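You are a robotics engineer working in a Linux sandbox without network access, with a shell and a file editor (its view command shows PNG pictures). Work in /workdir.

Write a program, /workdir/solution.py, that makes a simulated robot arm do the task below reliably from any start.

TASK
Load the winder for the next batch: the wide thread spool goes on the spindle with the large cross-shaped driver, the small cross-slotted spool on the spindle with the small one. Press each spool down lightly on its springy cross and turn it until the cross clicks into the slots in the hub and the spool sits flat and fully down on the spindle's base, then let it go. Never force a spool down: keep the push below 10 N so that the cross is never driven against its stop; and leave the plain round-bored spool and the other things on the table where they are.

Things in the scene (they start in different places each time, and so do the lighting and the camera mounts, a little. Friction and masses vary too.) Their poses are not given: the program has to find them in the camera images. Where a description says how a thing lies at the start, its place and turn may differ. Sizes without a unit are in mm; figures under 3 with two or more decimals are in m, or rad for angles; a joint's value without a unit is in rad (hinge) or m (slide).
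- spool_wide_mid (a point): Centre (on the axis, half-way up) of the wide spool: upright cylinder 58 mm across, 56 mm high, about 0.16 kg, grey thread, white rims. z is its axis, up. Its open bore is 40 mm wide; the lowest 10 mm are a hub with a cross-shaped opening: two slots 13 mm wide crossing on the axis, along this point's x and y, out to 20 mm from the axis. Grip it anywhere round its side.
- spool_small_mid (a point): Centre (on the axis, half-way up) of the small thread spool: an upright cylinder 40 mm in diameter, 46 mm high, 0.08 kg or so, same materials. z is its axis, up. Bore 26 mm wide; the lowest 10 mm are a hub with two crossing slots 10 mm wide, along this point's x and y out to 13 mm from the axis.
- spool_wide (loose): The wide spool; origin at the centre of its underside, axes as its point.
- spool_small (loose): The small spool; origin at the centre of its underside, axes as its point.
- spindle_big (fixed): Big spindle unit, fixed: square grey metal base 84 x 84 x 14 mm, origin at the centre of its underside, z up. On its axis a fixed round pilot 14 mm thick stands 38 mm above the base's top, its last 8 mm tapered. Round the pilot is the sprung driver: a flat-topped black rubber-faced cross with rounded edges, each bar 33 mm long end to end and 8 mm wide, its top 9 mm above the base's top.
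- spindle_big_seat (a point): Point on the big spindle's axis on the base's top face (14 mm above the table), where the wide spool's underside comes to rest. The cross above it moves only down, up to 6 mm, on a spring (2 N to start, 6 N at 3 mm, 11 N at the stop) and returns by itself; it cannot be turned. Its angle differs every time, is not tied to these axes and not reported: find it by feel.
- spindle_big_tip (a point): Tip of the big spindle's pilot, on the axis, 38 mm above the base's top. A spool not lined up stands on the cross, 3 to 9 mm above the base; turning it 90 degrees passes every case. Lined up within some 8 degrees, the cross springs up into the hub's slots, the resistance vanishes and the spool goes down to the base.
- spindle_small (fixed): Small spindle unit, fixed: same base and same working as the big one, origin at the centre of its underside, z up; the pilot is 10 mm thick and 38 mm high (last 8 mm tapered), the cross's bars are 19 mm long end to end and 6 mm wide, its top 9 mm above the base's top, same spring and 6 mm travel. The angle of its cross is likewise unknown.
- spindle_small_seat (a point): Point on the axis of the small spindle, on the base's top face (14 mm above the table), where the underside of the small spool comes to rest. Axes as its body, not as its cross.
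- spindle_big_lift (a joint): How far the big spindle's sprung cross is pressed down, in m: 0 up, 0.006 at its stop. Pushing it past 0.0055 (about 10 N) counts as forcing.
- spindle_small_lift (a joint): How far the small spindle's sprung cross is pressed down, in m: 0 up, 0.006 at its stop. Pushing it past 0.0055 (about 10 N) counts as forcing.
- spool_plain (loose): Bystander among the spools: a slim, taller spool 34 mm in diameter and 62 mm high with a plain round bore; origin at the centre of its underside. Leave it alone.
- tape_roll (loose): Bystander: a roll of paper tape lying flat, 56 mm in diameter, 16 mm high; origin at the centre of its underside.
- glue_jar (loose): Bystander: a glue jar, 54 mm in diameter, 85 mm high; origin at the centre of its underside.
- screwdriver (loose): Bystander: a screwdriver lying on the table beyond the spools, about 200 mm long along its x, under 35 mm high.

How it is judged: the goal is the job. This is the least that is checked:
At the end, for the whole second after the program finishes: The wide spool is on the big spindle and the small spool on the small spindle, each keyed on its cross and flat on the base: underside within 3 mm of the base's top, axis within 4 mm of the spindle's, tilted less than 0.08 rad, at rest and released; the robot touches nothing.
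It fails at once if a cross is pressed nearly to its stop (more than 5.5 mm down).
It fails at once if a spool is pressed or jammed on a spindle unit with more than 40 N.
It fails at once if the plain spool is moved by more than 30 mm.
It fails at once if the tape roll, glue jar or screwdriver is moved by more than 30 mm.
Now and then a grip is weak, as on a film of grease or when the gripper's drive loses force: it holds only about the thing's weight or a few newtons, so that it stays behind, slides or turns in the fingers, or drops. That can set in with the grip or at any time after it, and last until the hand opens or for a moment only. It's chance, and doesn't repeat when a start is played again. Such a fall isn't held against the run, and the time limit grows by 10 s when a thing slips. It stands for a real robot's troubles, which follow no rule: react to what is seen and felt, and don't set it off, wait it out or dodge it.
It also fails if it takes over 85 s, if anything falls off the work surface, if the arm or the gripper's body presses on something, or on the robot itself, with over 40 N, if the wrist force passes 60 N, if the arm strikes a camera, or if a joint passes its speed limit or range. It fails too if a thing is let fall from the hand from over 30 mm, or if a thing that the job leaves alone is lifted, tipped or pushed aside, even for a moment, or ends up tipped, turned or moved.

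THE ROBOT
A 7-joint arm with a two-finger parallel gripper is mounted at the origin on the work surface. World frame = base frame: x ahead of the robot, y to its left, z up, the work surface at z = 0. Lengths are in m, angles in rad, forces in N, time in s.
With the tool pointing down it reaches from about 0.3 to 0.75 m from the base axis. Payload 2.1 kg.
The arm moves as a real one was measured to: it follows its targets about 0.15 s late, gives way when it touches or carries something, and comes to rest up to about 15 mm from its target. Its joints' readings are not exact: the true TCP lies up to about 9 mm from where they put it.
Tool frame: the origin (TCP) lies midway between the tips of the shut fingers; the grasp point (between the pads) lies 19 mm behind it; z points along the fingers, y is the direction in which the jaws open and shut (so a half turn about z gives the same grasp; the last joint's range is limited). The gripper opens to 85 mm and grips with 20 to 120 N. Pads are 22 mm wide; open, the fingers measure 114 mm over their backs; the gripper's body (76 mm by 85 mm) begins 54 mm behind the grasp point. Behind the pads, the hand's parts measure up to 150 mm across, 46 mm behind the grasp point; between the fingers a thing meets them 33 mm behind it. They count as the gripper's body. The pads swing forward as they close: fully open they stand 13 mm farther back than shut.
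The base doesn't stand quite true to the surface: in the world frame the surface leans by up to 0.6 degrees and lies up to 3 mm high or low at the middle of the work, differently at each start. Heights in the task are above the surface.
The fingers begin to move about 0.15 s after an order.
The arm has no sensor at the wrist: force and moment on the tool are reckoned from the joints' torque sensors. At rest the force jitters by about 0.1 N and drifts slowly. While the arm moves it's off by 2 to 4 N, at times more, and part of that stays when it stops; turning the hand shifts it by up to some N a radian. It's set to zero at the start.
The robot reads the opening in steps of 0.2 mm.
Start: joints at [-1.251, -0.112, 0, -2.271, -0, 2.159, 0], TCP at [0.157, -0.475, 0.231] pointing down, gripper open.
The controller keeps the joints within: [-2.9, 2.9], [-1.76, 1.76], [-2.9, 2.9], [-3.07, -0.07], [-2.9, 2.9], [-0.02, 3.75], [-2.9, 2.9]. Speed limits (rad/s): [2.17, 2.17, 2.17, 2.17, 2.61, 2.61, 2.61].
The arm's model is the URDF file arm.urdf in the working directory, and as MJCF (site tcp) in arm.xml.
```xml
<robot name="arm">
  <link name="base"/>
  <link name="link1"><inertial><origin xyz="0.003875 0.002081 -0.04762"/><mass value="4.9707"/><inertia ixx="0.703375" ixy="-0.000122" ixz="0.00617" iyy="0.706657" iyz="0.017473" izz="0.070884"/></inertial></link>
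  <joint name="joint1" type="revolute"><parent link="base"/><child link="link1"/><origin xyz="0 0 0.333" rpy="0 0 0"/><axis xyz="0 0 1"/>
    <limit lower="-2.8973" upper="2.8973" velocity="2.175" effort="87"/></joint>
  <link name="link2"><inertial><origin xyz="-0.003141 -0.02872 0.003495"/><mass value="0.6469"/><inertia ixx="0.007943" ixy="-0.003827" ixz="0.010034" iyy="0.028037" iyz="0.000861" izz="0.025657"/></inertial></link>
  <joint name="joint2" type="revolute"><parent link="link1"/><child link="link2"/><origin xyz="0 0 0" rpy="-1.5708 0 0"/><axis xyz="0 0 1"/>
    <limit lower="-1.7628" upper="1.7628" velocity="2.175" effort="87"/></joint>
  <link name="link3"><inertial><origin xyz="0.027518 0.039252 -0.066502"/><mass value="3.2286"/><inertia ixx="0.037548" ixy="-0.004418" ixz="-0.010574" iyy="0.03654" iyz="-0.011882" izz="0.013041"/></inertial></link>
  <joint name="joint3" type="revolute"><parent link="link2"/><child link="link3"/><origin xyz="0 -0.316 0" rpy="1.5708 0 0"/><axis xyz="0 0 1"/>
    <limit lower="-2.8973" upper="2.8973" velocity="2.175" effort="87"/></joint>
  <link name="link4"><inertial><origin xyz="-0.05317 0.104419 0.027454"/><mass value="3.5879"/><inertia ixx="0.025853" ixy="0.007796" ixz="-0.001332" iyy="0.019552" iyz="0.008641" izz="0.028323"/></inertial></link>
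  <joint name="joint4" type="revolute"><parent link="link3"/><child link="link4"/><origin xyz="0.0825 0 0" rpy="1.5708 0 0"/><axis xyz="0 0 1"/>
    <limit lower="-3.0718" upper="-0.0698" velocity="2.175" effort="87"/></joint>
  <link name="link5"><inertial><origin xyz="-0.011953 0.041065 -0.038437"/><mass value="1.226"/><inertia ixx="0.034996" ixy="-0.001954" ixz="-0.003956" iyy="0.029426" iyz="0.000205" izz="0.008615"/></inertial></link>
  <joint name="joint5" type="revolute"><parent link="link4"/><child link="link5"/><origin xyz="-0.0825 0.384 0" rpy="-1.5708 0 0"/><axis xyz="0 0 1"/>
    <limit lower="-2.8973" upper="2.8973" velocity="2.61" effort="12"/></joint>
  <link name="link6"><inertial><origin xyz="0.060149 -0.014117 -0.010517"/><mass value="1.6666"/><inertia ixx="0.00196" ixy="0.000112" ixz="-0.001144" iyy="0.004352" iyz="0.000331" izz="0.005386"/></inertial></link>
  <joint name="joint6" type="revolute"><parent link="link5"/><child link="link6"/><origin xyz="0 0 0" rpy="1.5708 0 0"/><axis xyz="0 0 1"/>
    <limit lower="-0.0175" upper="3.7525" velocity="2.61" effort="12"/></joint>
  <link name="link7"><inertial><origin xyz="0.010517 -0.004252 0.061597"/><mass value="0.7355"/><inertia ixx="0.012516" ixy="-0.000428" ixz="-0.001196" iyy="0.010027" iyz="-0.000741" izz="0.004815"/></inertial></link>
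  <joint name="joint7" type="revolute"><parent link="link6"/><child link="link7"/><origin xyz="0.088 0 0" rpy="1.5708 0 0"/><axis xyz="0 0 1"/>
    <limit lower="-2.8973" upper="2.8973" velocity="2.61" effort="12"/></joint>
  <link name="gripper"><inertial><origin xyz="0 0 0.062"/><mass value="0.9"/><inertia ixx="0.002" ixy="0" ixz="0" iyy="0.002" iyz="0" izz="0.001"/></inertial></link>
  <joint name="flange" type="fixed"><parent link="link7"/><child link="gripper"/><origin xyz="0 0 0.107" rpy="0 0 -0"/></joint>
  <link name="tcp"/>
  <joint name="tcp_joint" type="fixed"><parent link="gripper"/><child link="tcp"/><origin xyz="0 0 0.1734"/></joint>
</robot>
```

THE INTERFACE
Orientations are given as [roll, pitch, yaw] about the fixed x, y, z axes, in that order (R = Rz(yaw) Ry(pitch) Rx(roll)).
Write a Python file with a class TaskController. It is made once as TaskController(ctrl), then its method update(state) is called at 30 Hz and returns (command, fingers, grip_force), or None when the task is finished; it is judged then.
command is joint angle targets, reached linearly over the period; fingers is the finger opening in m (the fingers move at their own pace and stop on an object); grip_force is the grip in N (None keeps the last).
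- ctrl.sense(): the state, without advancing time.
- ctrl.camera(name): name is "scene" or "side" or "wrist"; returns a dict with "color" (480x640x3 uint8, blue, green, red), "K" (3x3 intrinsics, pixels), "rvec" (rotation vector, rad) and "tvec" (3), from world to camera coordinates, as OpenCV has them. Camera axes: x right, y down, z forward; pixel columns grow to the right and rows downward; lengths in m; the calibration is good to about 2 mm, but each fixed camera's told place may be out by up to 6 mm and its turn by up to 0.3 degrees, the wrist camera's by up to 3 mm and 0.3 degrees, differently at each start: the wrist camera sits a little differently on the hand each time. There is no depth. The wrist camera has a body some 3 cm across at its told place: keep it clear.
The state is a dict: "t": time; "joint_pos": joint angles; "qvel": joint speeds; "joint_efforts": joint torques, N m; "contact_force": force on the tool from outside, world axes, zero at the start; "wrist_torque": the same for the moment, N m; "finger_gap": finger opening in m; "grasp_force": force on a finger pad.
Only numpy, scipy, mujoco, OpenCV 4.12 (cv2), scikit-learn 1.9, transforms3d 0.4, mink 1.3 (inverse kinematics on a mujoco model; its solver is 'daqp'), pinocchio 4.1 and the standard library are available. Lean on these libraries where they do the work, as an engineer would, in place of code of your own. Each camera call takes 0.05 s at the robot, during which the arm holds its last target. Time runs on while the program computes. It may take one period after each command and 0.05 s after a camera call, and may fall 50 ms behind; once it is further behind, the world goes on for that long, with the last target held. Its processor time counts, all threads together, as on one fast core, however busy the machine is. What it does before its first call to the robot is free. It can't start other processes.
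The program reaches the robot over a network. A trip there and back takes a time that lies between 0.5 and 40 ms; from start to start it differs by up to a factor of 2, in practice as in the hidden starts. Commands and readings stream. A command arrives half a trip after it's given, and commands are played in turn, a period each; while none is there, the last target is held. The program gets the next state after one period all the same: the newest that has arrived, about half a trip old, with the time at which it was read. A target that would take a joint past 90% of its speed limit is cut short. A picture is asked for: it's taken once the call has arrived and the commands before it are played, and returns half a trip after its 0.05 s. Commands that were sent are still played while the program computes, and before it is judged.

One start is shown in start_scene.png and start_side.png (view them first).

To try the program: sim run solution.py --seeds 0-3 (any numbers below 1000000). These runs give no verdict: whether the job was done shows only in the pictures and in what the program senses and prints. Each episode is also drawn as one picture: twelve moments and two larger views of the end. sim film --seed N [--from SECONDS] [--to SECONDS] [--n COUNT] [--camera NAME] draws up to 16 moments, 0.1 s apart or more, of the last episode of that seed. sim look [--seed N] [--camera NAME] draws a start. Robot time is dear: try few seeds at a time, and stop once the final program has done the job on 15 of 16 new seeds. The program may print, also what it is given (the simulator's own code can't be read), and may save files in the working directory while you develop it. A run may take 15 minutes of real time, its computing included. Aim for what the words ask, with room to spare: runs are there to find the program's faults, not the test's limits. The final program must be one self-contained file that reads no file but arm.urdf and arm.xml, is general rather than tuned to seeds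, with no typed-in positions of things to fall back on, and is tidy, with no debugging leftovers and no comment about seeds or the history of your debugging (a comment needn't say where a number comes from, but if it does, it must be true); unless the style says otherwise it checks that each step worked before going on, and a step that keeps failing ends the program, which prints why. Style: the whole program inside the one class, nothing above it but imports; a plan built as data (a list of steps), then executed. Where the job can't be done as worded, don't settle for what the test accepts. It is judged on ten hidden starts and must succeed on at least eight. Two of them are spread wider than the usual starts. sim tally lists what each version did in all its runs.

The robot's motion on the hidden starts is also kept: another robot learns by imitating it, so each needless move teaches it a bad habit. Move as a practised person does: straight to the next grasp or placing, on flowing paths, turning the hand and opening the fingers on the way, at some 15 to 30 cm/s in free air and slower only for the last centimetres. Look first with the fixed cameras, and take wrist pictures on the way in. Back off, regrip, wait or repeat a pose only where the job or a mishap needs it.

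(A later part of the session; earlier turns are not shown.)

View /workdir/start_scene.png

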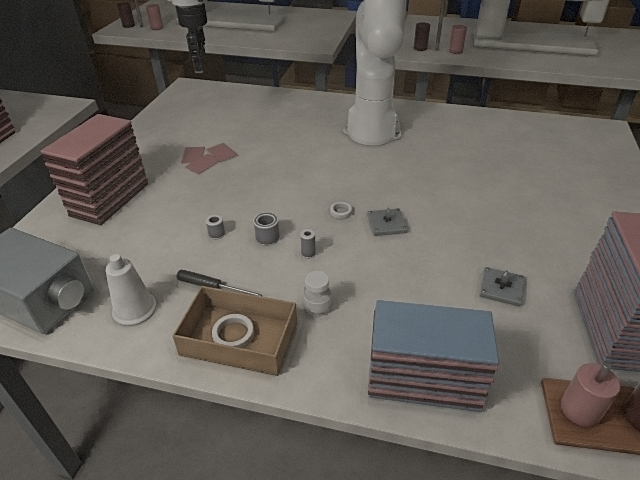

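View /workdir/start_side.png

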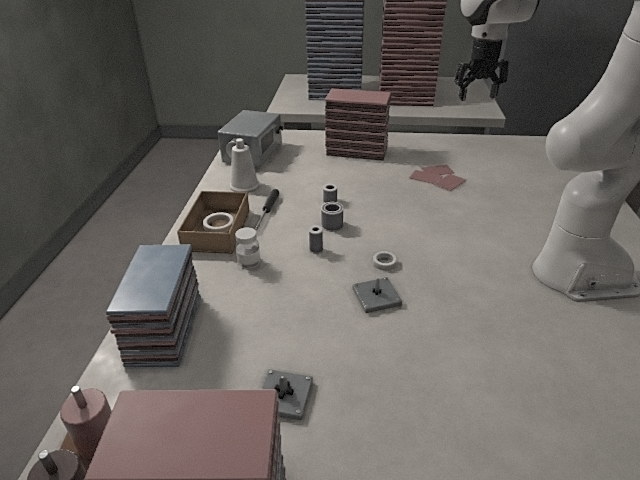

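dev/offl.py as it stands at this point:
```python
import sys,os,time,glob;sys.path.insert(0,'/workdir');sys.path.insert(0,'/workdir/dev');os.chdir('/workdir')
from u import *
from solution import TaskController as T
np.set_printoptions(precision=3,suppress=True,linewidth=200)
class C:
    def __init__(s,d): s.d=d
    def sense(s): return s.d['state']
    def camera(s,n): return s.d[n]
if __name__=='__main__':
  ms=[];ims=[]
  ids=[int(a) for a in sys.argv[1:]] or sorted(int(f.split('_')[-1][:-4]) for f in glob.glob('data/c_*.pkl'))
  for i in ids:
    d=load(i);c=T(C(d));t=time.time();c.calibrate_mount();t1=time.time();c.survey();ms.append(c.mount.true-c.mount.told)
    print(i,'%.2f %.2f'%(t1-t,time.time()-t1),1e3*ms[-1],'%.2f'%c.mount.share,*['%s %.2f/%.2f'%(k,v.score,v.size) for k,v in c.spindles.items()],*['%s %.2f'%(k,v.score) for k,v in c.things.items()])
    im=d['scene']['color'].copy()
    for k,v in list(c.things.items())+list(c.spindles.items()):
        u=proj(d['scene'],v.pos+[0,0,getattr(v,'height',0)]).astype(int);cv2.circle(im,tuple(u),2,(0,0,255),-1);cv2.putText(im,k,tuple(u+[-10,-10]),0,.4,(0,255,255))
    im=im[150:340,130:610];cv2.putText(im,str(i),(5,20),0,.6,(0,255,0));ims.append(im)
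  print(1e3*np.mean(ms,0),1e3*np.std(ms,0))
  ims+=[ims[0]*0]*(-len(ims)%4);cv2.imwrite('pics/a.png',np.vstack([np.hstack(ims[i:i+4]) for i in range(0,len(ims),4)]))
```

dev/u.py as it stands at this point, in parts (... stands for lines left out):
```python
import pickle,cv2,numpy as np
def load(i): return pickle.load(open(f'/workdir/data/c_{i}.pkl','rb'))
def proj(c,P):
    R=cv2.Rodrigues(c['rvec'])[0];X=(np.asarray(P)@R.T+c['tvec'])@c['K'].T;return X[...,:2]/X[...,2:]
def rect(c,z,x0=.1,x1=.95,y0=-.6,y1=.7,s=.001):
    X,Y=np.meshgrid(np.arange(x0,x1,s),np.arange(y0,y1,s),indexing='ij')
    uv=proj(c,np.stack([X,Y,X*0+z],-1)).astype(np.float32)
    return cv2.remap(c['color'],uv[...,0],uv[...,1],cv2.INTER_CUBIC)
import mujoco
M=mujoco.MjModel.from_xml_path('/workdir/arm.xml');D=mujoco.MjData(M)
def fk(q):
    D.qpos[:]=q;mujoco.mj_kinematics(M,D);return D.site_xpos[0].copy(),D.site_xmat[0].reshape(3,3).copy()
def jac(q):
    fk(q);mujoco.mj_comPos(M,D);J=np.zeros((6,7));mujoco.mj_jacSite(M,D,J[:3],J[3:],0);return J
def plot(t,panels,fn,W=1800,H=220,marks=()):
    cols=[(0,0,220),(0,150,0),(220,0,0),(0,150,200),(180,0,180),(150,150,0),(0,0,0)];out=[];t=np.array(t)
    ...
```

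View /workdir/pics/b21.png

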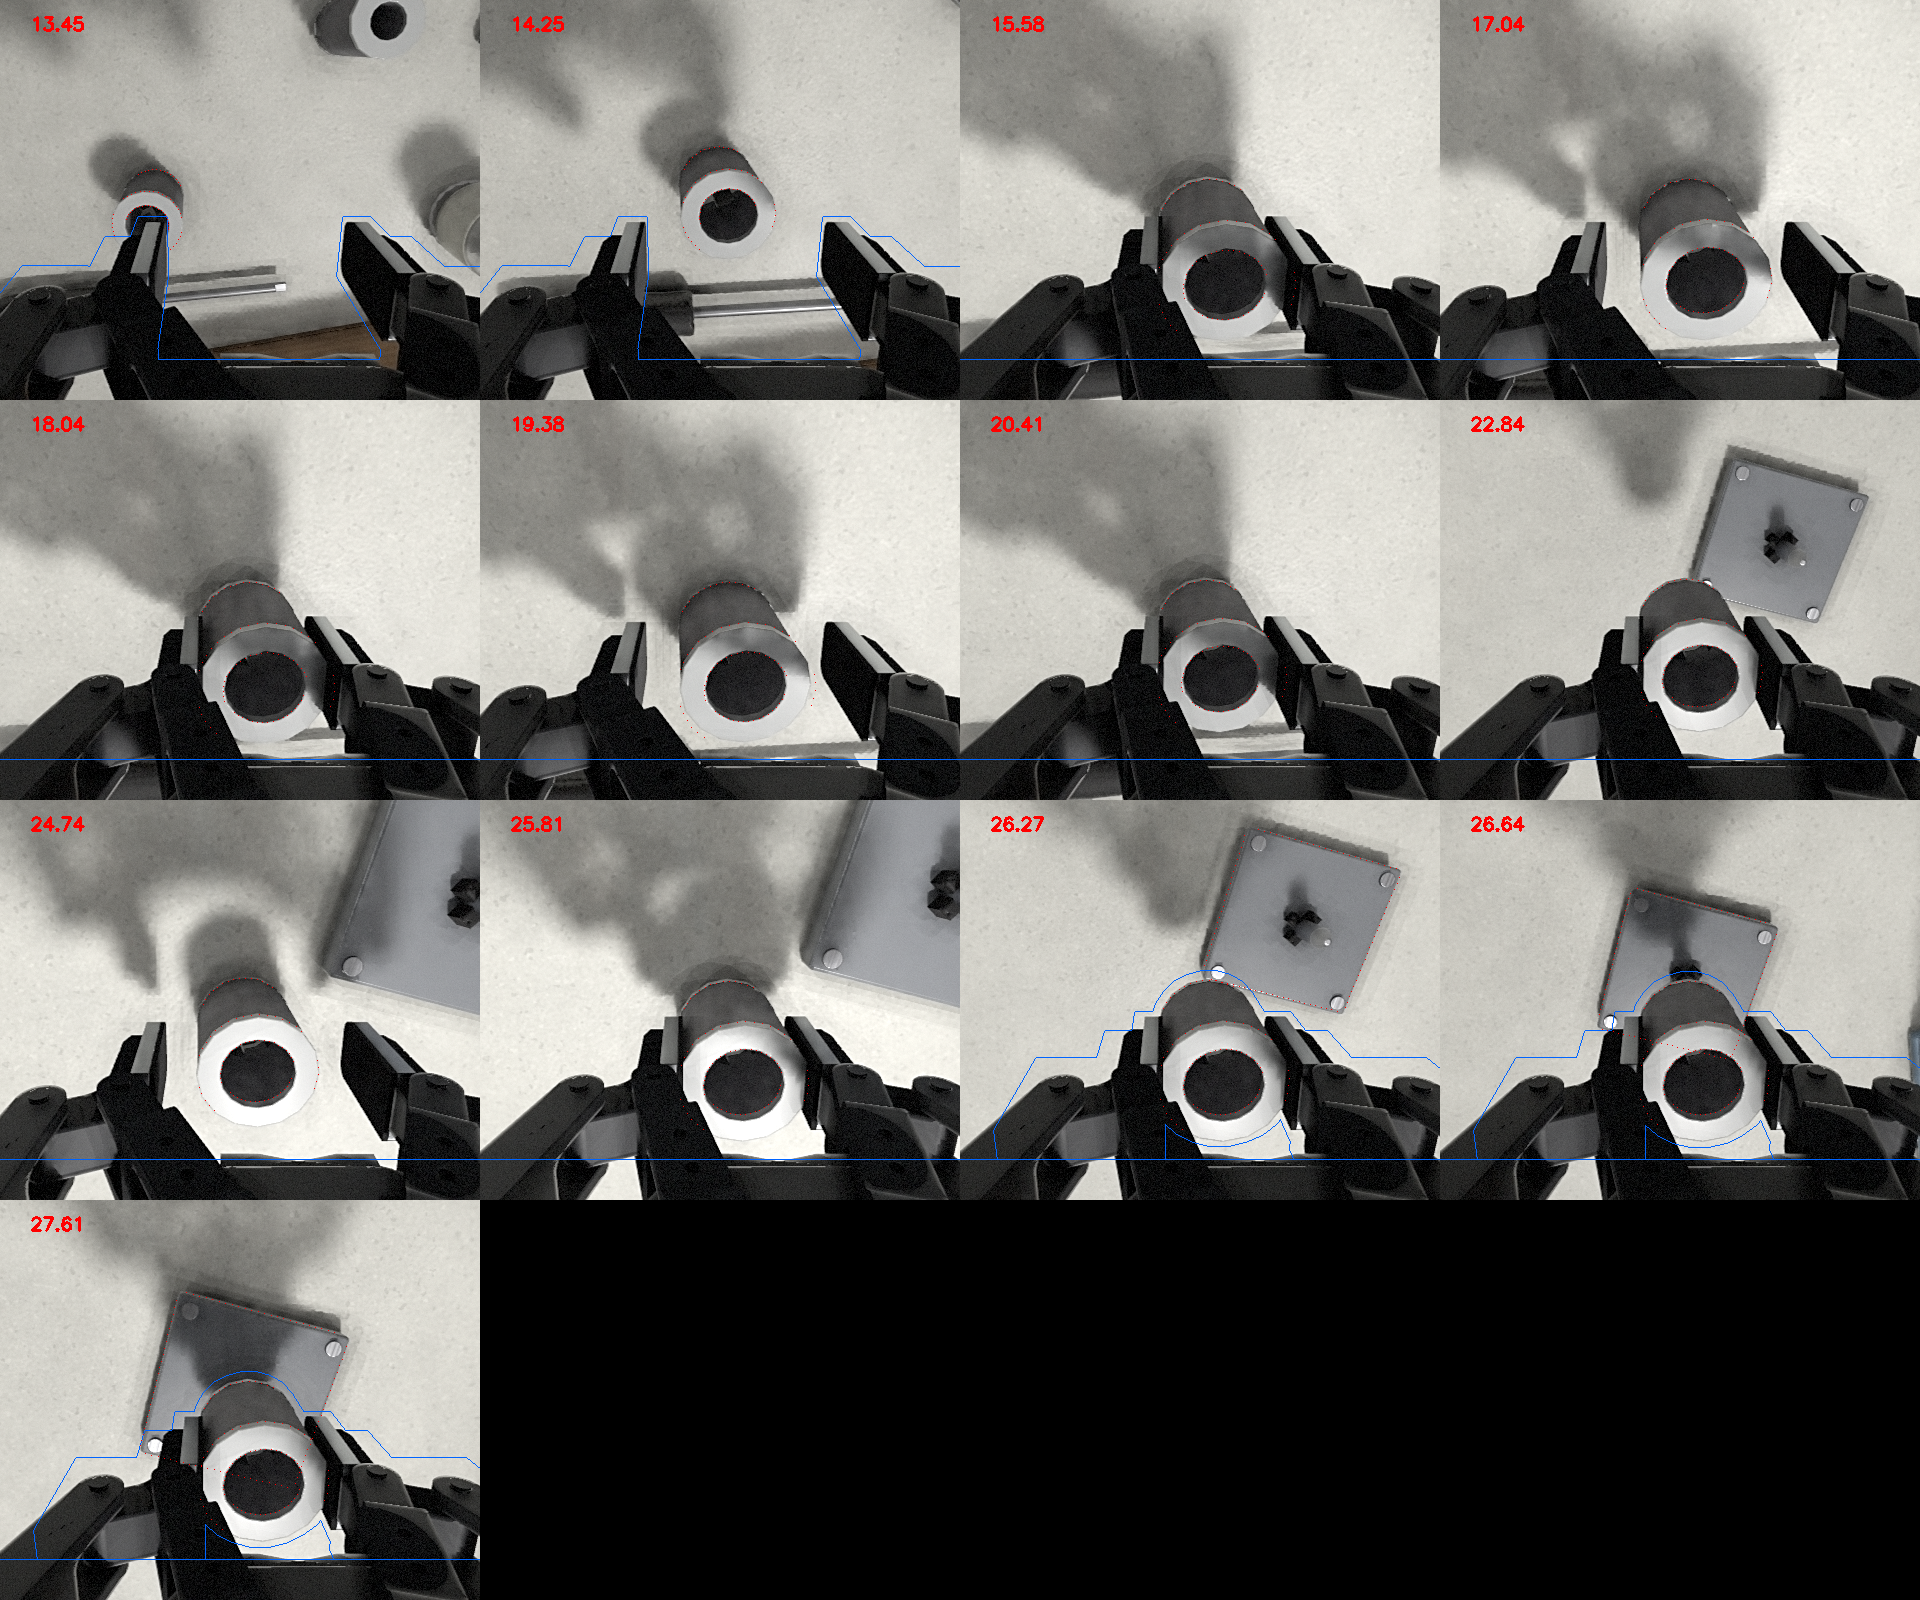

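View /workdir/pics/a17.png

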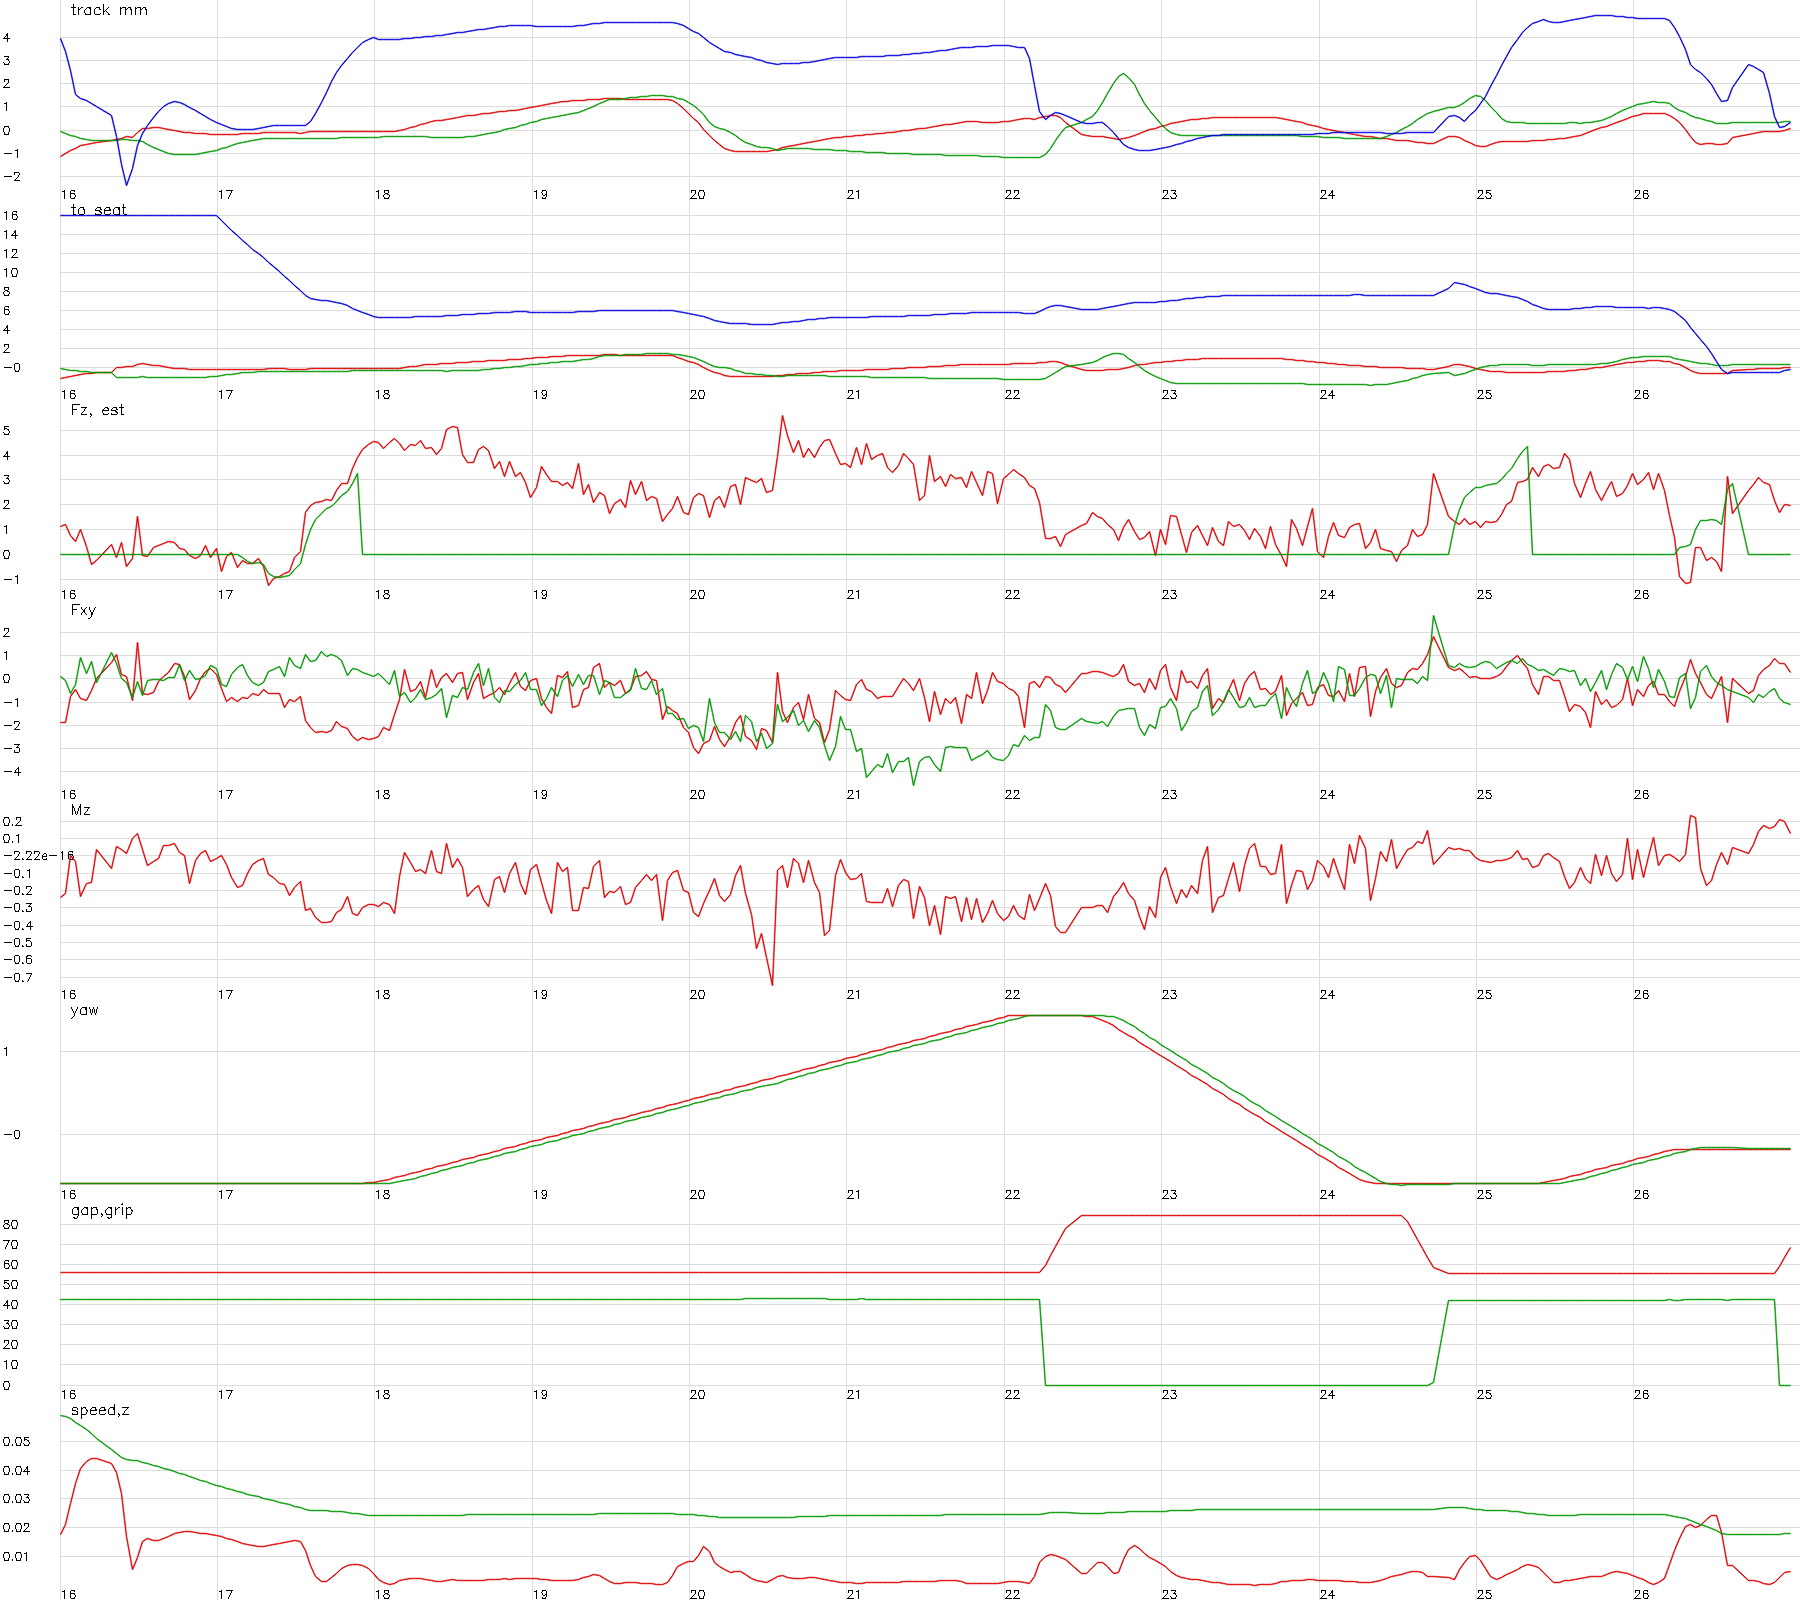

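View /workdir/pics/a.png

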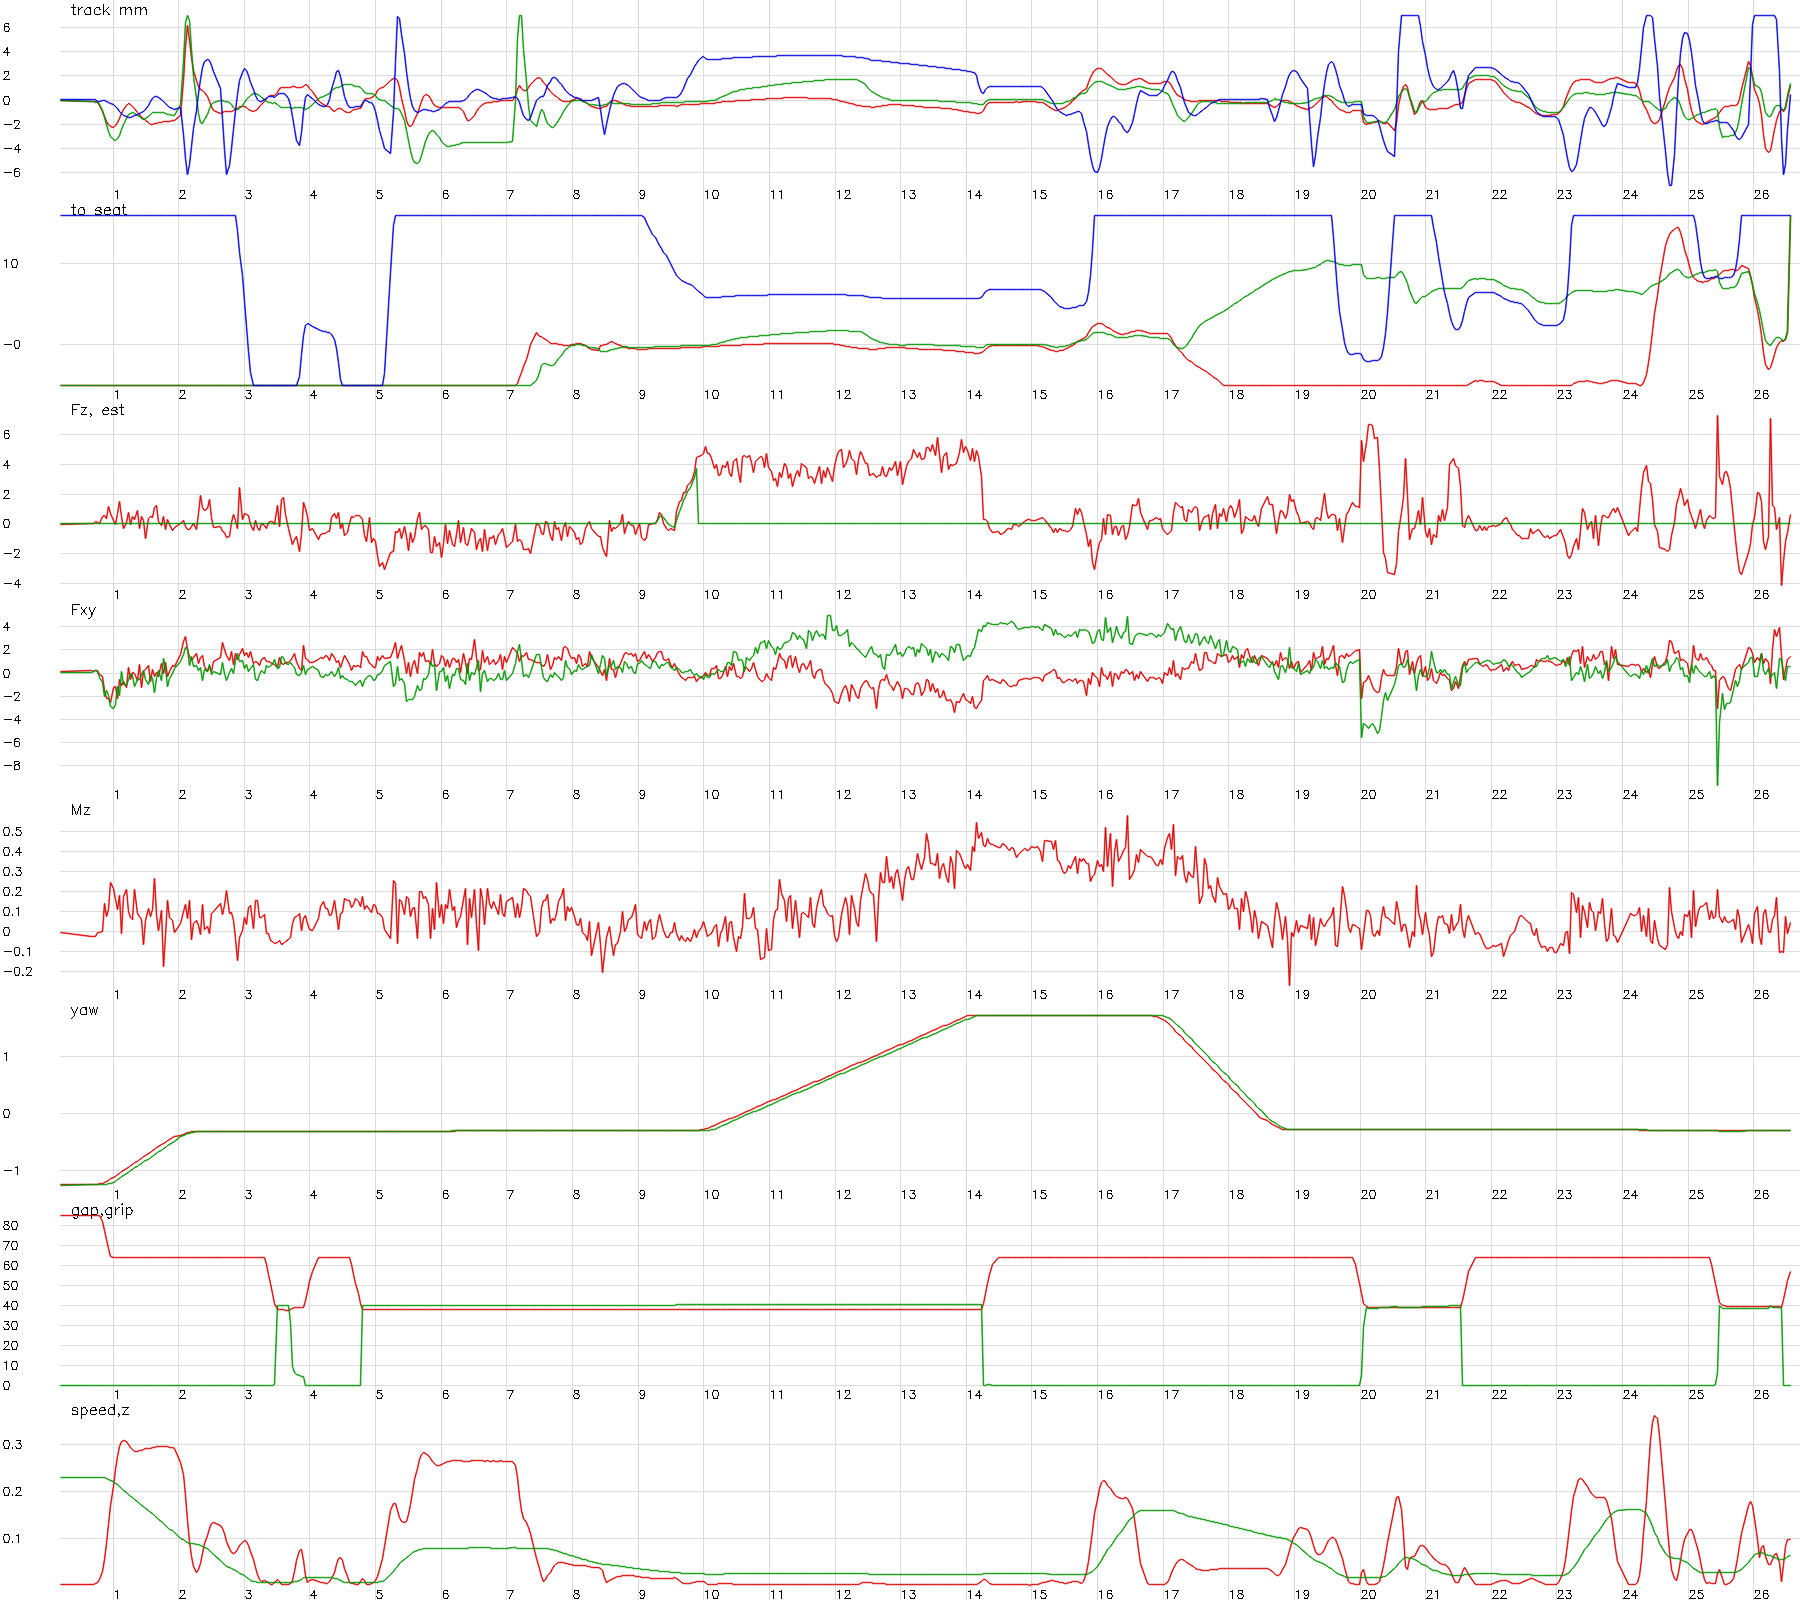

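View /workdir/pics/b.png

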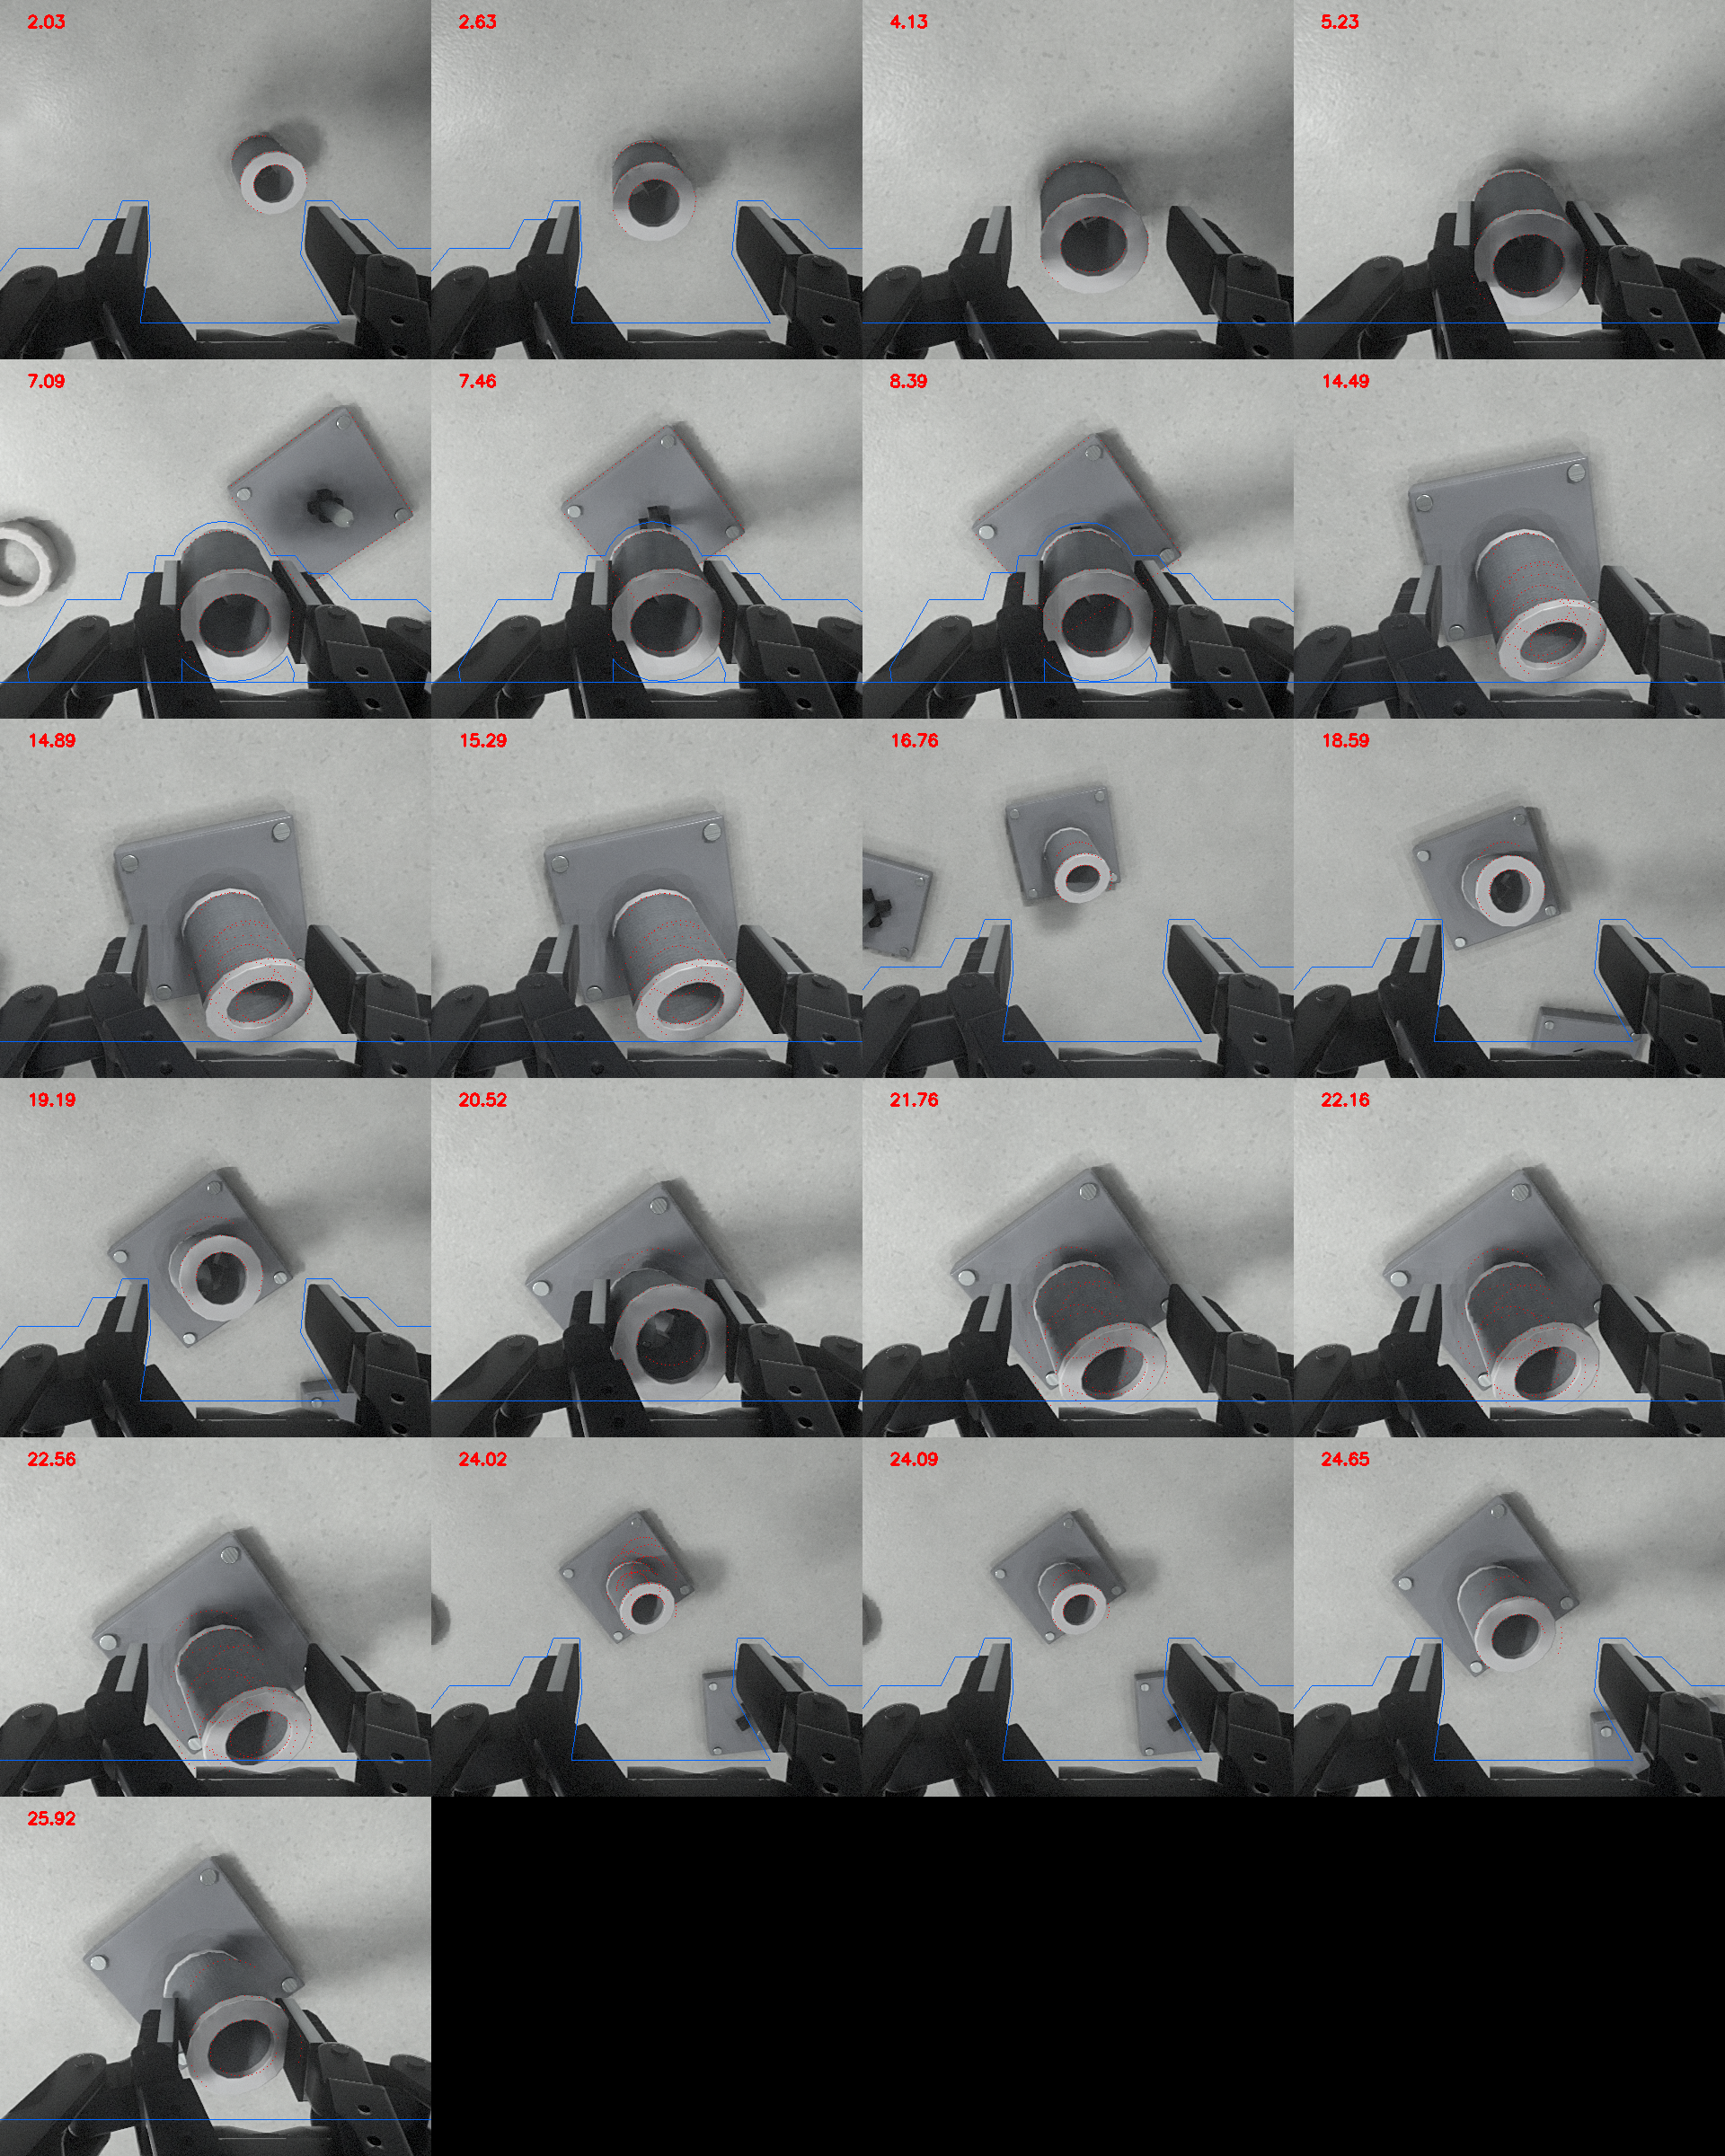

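```bash
cd /workdir; cat > dev/ksim.py <<'E'
from offl import *
from types import SimpleNamespace as NS
from multiprocessing import Pool
XML=open('/workdir/arm.xml').read()
class World:
    def __init__(s,seed,c0):
        r=s.r=np.random.default_rng(seed);s.wide=seed%2==0
        R,sl,bl,bw,pr,oz,m=(.029,.0065,.0165,.004,.007,.02,.16) if s.wide else (.02,.005,.0095,.003,.005,.016,.08)
        s.oz=oz;s.w=m*9.81;er=r.uniform(.0012,.002);mu=r.uniform(.6,1.1)
        s.off=np.r_[r.normal(0,.0015),0,oz];tilt=r.normal(0,.014,2);q=(R*.75-sl)/2
        hub=''.join(f'<geom type="box" size="{q} {q} .005" pos="{a*(sl+q)} {b*(sl+q)} -.005" mass="{m/4}" friction=".3" contype="1" conaffinity="2" solref=".004 1"/>' for a in(-1,1) for b in(-1,1))
        x=XML.replace('<site name="tcp" pos="0 0 0.1734"/>',f'<site name="tcp" pos="0 0 0.1734"/><body name="sp" pos="{s.off[0]} 0 {.1734+oz}" euler="{tilt[0]} {tilt[1]} 0">{hub}</body>')
        s.p=np.array([r.uniform(.36,.63),r.uniform(.05,.42),.014]);g=f'contype="2" conaffinity="1" solref=".004 1" friction="{mu}"';cr=''
        for t in(0,np.pi/2):
            cr+=f'<frame euler="0 0 {t}"><geom type="box" size="{bl-er} {bw-er} .0045" pos="0 0 .0045" mass=".005" {g}/><geom type="box" size="{bl} {bw} {.0045-er/2}" pos="0 0 {.0045-er/2}" mass=".005" {g}/>'
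            for b in(-1,1): cr+=f'<geom type="capsule" size="{er}" fromto="{er-bl} {b*(bw-er)} {.009-er} {bl-er} {b*(bw-er)} {.009-er}" mass=".001" {g}/>'
            cr+='</frame>'
        g='contype="2" conaffinity="1" solref=".004 1" friction=".3"'
        x=x.replace('</worldbody>',f'<body pos="{s.p[0]} {s.p[1]} .014" euler="0 0 {r.uniform(0,1.57)}"><geom type="box" size=".042 .042 .007" pos="0 0 -.007" {g}/><geom type="cylinder" size="{pr} .016" pos="0 0 .016" {g}/><body><joint type="slide" axis="0 0 -1" range="0 .006" stiffness="1400" springref="-.00143" damping="6" armature=".02" solreflimit=".004 1"/>{cr}</body></body></worldbody>')
        s.m=mujoco.MjModel.from_xml_string(x);o=s.m.opt;o.gravity[:]=0;o.timestep=1/990;o.cone=1;o.integrator=3;o.impratio=5;s.d=mujoco.MjData(s.m)
        s.m.dof_frictionloss[:7]=(T.FRICTION+T.FRICTION_PER_LOAD*35)*r.uniform(.8,1.25,7);s.m.dof_solimp[:7,:2]=.9999;s.m.dof_solref[:7,0]=.003;s.bias=r.normal(0,.15,7)*T.FRICTION;s.delay=r.uniform(.07,.09)
        s.J=np.zeros((6,7+1));s.t=0;s.F=np.zeros(3);s.n=0;s.drift=r.normal(0,.8);s.peak=np.zeros(2);s.D=T.JOINT_D*r.uniform(.85,1.15,7);s.Ff=0
    def sense(s): return dict(t=s.t,joint_pos=s.d.qpos[:7].copy(),qvel=s.d.qvel[:7].copy(),contact_force=np.array([0,0,s.Ff-s.w+s.n+s.r.normal(0,.4)+s.drift*(s.d.qpos[6]-s.q7)]),finger_gap=.057 if s.wide else .039,grasp_force=40,joint_efforts=np.full(7,35.))
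    def step(s,q):
        s.ts.append(s.t+1/30);s.qs.append(q);Q=np.array(s.qs[-8:]);ts=s.ts[-8:];U=np.array([np.interp(s.t-s.delay+np.arange(33)/990,ts,Q[:,j]) for j in range(7)]).T;f6=np.zeros(6)
        for k,u in enumerate(U):
            mujoco.mj_step1(s.m,s.d);mujoco.mj_jacBody(s.m,s.d,s.J[:3],s.J[3:],8);J=s.J[:,:7];e=u-s.d.qpos[:7];v=s.d.qvel[:7]
            s.d.qfrc_applied[:7]=T.JOINT_K*e-s.D*v+J.T@(T.FLANGE_K*(J@e)-T.FLANGE_D*(J@v))+s.bias-J[2]*(1.5+s.w);mujoco.mj_step2(s.m,s.d);s.t+=1/990
            if k%8==0:
                Fz=N=0
                for i in range(s.d.ncon): mujoco.mj_contactForce(s.m,s.d,i,f6);N+=f6[0];Fz+=(s.d.contact[i].frame.reshape(3,3).T@f6[:3])[2]*(1 if s.m.geom_contype[s.d.contact[i].geom2]==1 else -1)
                s.Ff+=.4*(Fz-s.Ff);s.N=getattr(s,'N',0)*.8+.2*N;s.peak=np.maximum(s.peak,[s.d.qpos[7]*1e3,s.N])
        s.n=.9*s.n+s.r.normal(0,.22)
def trial(a):
    seed,kw=a;w=World(seed,None);w.q7=0;w.d.qpos[:7]=[0,0,0,-2.2,0,2.2,0];c=T(w);vars(c).update(kw);r=w.r
    seat=w.p+np.r_[r.normal(0,.0005,2),r.normal(0,.0009)];c.ref[:]=[*seat[:2],seat[2]+.034,np.arctan2(seat[1],seat[0])-.785,*(w.off+np.r_[r.normal(0,.0005,2),0])]
    for _ in range(20): q=c.solve_ik()
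    w.d.qpos[:7]=q;w.q7=q[6];w.ts=[0];w.qs=[q];c.history.clear();c.history.append((0,q));c.load=w.w;c.read(w.sense())
    sp=NS(spindle=NS(pos=seat),radius=.029 if w.wide else .02,weight=w.w,name='x',held=True)
    c.check_hold=lambda *a,**k:None;c.shoot=lambda *a:None;c.align=lambda *a:iter(());n=[0];tu=c.turn
    def turn(*a,**k): n[0]+=1;return tu(*a,**k)
    c.turn=turn
    def job():
        yield from c.thread(sp);yield from c.key(sp)
    c.job=job();y=c.ref[3];tot=0;lat=0;why='';log=[]
    try:
        while (o:=c.update(w.sense())) is not None:
            w.step(o[0]);tot+=abs(c.ref[3]-y);y=c.ref[3];lat=max(lat,np.linalg.norm(c.point()[:2]-seat[:2]));log.append([w.t,*((w.d.xpos[9]-w.p)*1e3),w.Ff,w.d.qpos[7]*1e3,c.ref[3],*(c.point()-seat)*1e3])
    except T.StepFailed as e: why=str(e)
    h=(w.d.xpos[9]-w.p)*1e3
    return dict(seed=seed,ok=h[2]<2.5 and not why,why=why,deg=np.degrees(tot),lift=w.peak[0],N=w.peak[1],lat=lat*1e3,n=n[0],t=w.t,end=np.linalg.norm(h[:2]),log=log)
def batch(kw={},N=80,v=False):
    with Pool(4) as p: R=p.map(trial,[(i,kw) for i in range(N)])
    g=lambda k:np.array([r[k] for r in R])
    print(kw,'ok %d/%d'%(g('ok').sum(),N),'over88: %d'%(g('deg')>88).sum(),'lift %.1f max %.1f'%(np.median(g('lift')),g('lift').max()),'N>30: %d max %.0f'%((g('N')>30).sum(),g('N').max()),'lat %.1f p90 %.1f'%(np.median(g('lat')),np.percentile(g('lat'),90)),'stops %.2f'%g('n').mean(),'t %.1f'%g('t').mean(),'end %.1f'%g('end').max(),flush=True)
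    if v:
        for r in R:
            if not r['ok'] or r['deg']>88 or r['N']>30 or r['lift']>4.3: print({k:(round(float(x),1) if isinstance(x,float) else x) for k,x in r.items() if k!='log'})
    return R
if __name__=='__main__': batch(v=True)
E
time OMP_NUM_THREADS=1 python dev/ksim.py
```

```text
{} ok 62/80 over88: 16 lift 2.7 max 5.3 N>30: 18 max 189 lat 2.4 p90 3.4 stops 1.15 t 3.9 end 3.8
{'seed': 3, 'ok': np.False_, 'why': 'no click in more than a quarter turn', 'deg': 114.8, 'lift': 4.0, 'N': 24.3, 'lat': 3.0, 'n': 3, 't': 6.4, 'end': 3.1}
{'seed': 4, 'ok': True, 'why': '', 'deg': 26.1, 'lift': 4.7, 'N': 15.9, 'lat': 3.0, 'n': 2, 't': 3.6, 'end': 1.8}
{'seed': 10, 'ok': True, 'why': '', 'deg': 15.3, 'lift': 2.0, 'N': 188.6, 'lat': 1.7, 'n': 2, 't': 2.7, 'end': 0.0}
{'seed': 11, 'ok': np.False_, 'why': 'no click in more than a quarter turn', 'deg': 115.5, 'lift': 2.6, 'N': 39.1, 'lat': 3.2, 'n': 1, 't': 6.0, 'end': 2.0}
{'seed': 16, 'ok': np.False_, 'why': 'it does not go over the pilot', 'deg': 0.0, 'lift': 0.0, 'N': 28.5, 'lat': 1.4, 'n': 0, 't': 0.3, 'end': 2.5}
{'seed': 17, 'ok': np.False_, 'why': 'no click in more than a quarter turn', 'deg': 115.5, 'lift': 3.1, 'N': 13.5, 'lat': 2.7, 'n': 1, 't': 5.9, 'end': 2.5}
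{'seed': 23, 'ok': True, 'why': '', 'deg': 50.5, 'lift': 2.5, 'N': 34.7, 'lat': 2.9, 'n': 1, 't': 4.0, 'end': 1.6}
{'seed': 25, 'ok': True, 'why': '', 'deg': 68.7, 'lift': 2.9, 'N': 44.1, 'lat': 1.9, 'n': 1, 't': 4.7, 'end': 1.7}
{'seed': 27, 'ok': np.False_, 'why': 'no click in more than a quarter turn', 'deg': 115.5, 'lift': 3.7, 'N': 26.7, 'lat': 3.1, 'n': 1, 't': 6.0, 'end': 2.3}
{'seed': 29, 'ok': np.False_, 'why': 'it does not go over the pilot', 'deg': 0.0, 'lift': 0.0, 'N': 13.7, 'lat': 0.4, 'n': 0, 't': 0.3, 'end': 2.1}
{'seed': 31, 'ok': True, 'why': '', 'deg': 47.7, 'lift': 2.7, 'N': 32.7, 'lat': 2.3, 'n': 1, 't': 3.9, 'end': 1.4}
{'seed': 32, 'ok': np.False_, 'why': 'no click in more than a quarter turn', 'deg': 115.3, 'lift': 3.9, 'N': 58.4, 'lat': 2.4, 'n': 3, 't': 6.5, 'end': 2.7}
{'seed': 39, 'ok': np.False_, 'why': 'no click in more than a quarter turn', 'deg': 115.4, 'lift': 4.4, 'N': 37.3, 'lat': 4.3, 'n': 2, 't': 6.3, 'end': 3.7}
{'seed': 40, 'ok': np.False_, 'why': 'no click in more than a quarter turn', 'deg': 115.2, 'lift': 5.3, 'N': 91.0, 'lat': 3.9, 'n': 5, 't': 7.2, 'end': 3.8}
{'seed': 41, 'ok': True, 'why': '', 'deg': 72.5, 'lift': 2.2, 'N': 46.8, 'lat': 2.4, 'n': 1, 't': 4.9, 'end': 1.5}
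{'seed': 46, 'ok': True, 'why': '', 'deg': 79.1, 'lift': 4.6, 'N': 37.1, 'lat': 3.0, 'n': 2, 't': 5.2, 'end': 0.8}
{'seed': 51, 'ok': True, 'why': '', 'deg': 73.4, 'lift': 5.0, 'N': 32.2, 'lat': 2.5, 'n': 2, 't': 5.1, 'end': 0.8}
{'seed': 53, 'ok': True, 'why': '', 'deg': 76.3, 'lift': 2.1, 'N': 43.4, 'lat': 2.2, 'n': 1, 't': 5.1, 'end': 1.1}
{'seed': 58, 'ok': np.False_, 'why': 'no click in more than a quarter turn', 'deg': 125.2, 'lift': 4.4, 'N': 79.5, 'lat': 3.4, 'n': 3, 't': 6.5, 'end': 3.6}
{'seed': 59, 'ok': True, 'why': '', 'deg': 46.9, 'lift': 3.9, 'N': 53.9, 'lat': 2.2, 'n': 2, 't': 3.8, 'end': 1.3}
{'seed': 63, 'ok': np.False_, 'why': 'no click in more than a quarter turn', 'deg': 115.5, 'lift': 4.2, 'N': 24.2, 'lat': 3.1, 'n': 1, 't': 5.9, 'end': 2.0}
{'seed': 64, 'ok': np.False_, 'why': 'no click in more than a quarter turn', 'deg': 115.3, 'lift': 3.7, 'N': 38.2, 'lat': 2.3, 'n': 3, 't': 6.4, 'end': 2.1}
{'seed': 65, 'ok': np.False_, 'why': 'no click in more than a quarter turn', 'deg': 115.5, 'lift': 1.7, 'N': 22.5, 'lat': 1.7, 'n': 1, 't': 5.9, 'end': 1.9}
{'seed': 68, 'ok': np.False_, 'why': 'no click in more than a quarter turn', 'deg': 115.4, 'lift': 3.7, 'N': 35.9, 'lat': 3.7, 'n': 2, 't': 6.2, 'end': 2.3}
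{'seed': 69, 'ok': np.False_, 'why': 'no click in more than a quarter turn', 'deg': 135.0, 'lift': 3.8, 'N': 15.4, 'lat': 3.4, 'n': 4, 't': 6.9, 'end': 3.0}
{'seed': 71, 'ok': np.False_, 'why': 'no click in more than a quarter turn', 'deg': 115.5, 'lift': 4.4, 'N': 37.4, 'lat': 2.8, 'n': 1, 't': 6.0, 'end': 2.4}
{'seed': 73, 'ok': np.False_, 'why': 'no click in more than a quarter turn', 'deg': 115.5, 'lift': 3.6, 'N': 14.0, 'lat': 2.4, 'n': 1, 't': 6.0, 'end': 2.6}
{'seed': 78, 'ok': np.False_, 'why': 'no click in more than a quarter turn', 'deg': 115.3, 'lift': 4.6, 'N': 73.6, 'lat': 3.9, 'n': 3, 't': 6.4, 'end': 3.3}

real	0m4.640s
user	0m15.071s
sys	0m0.252s
```

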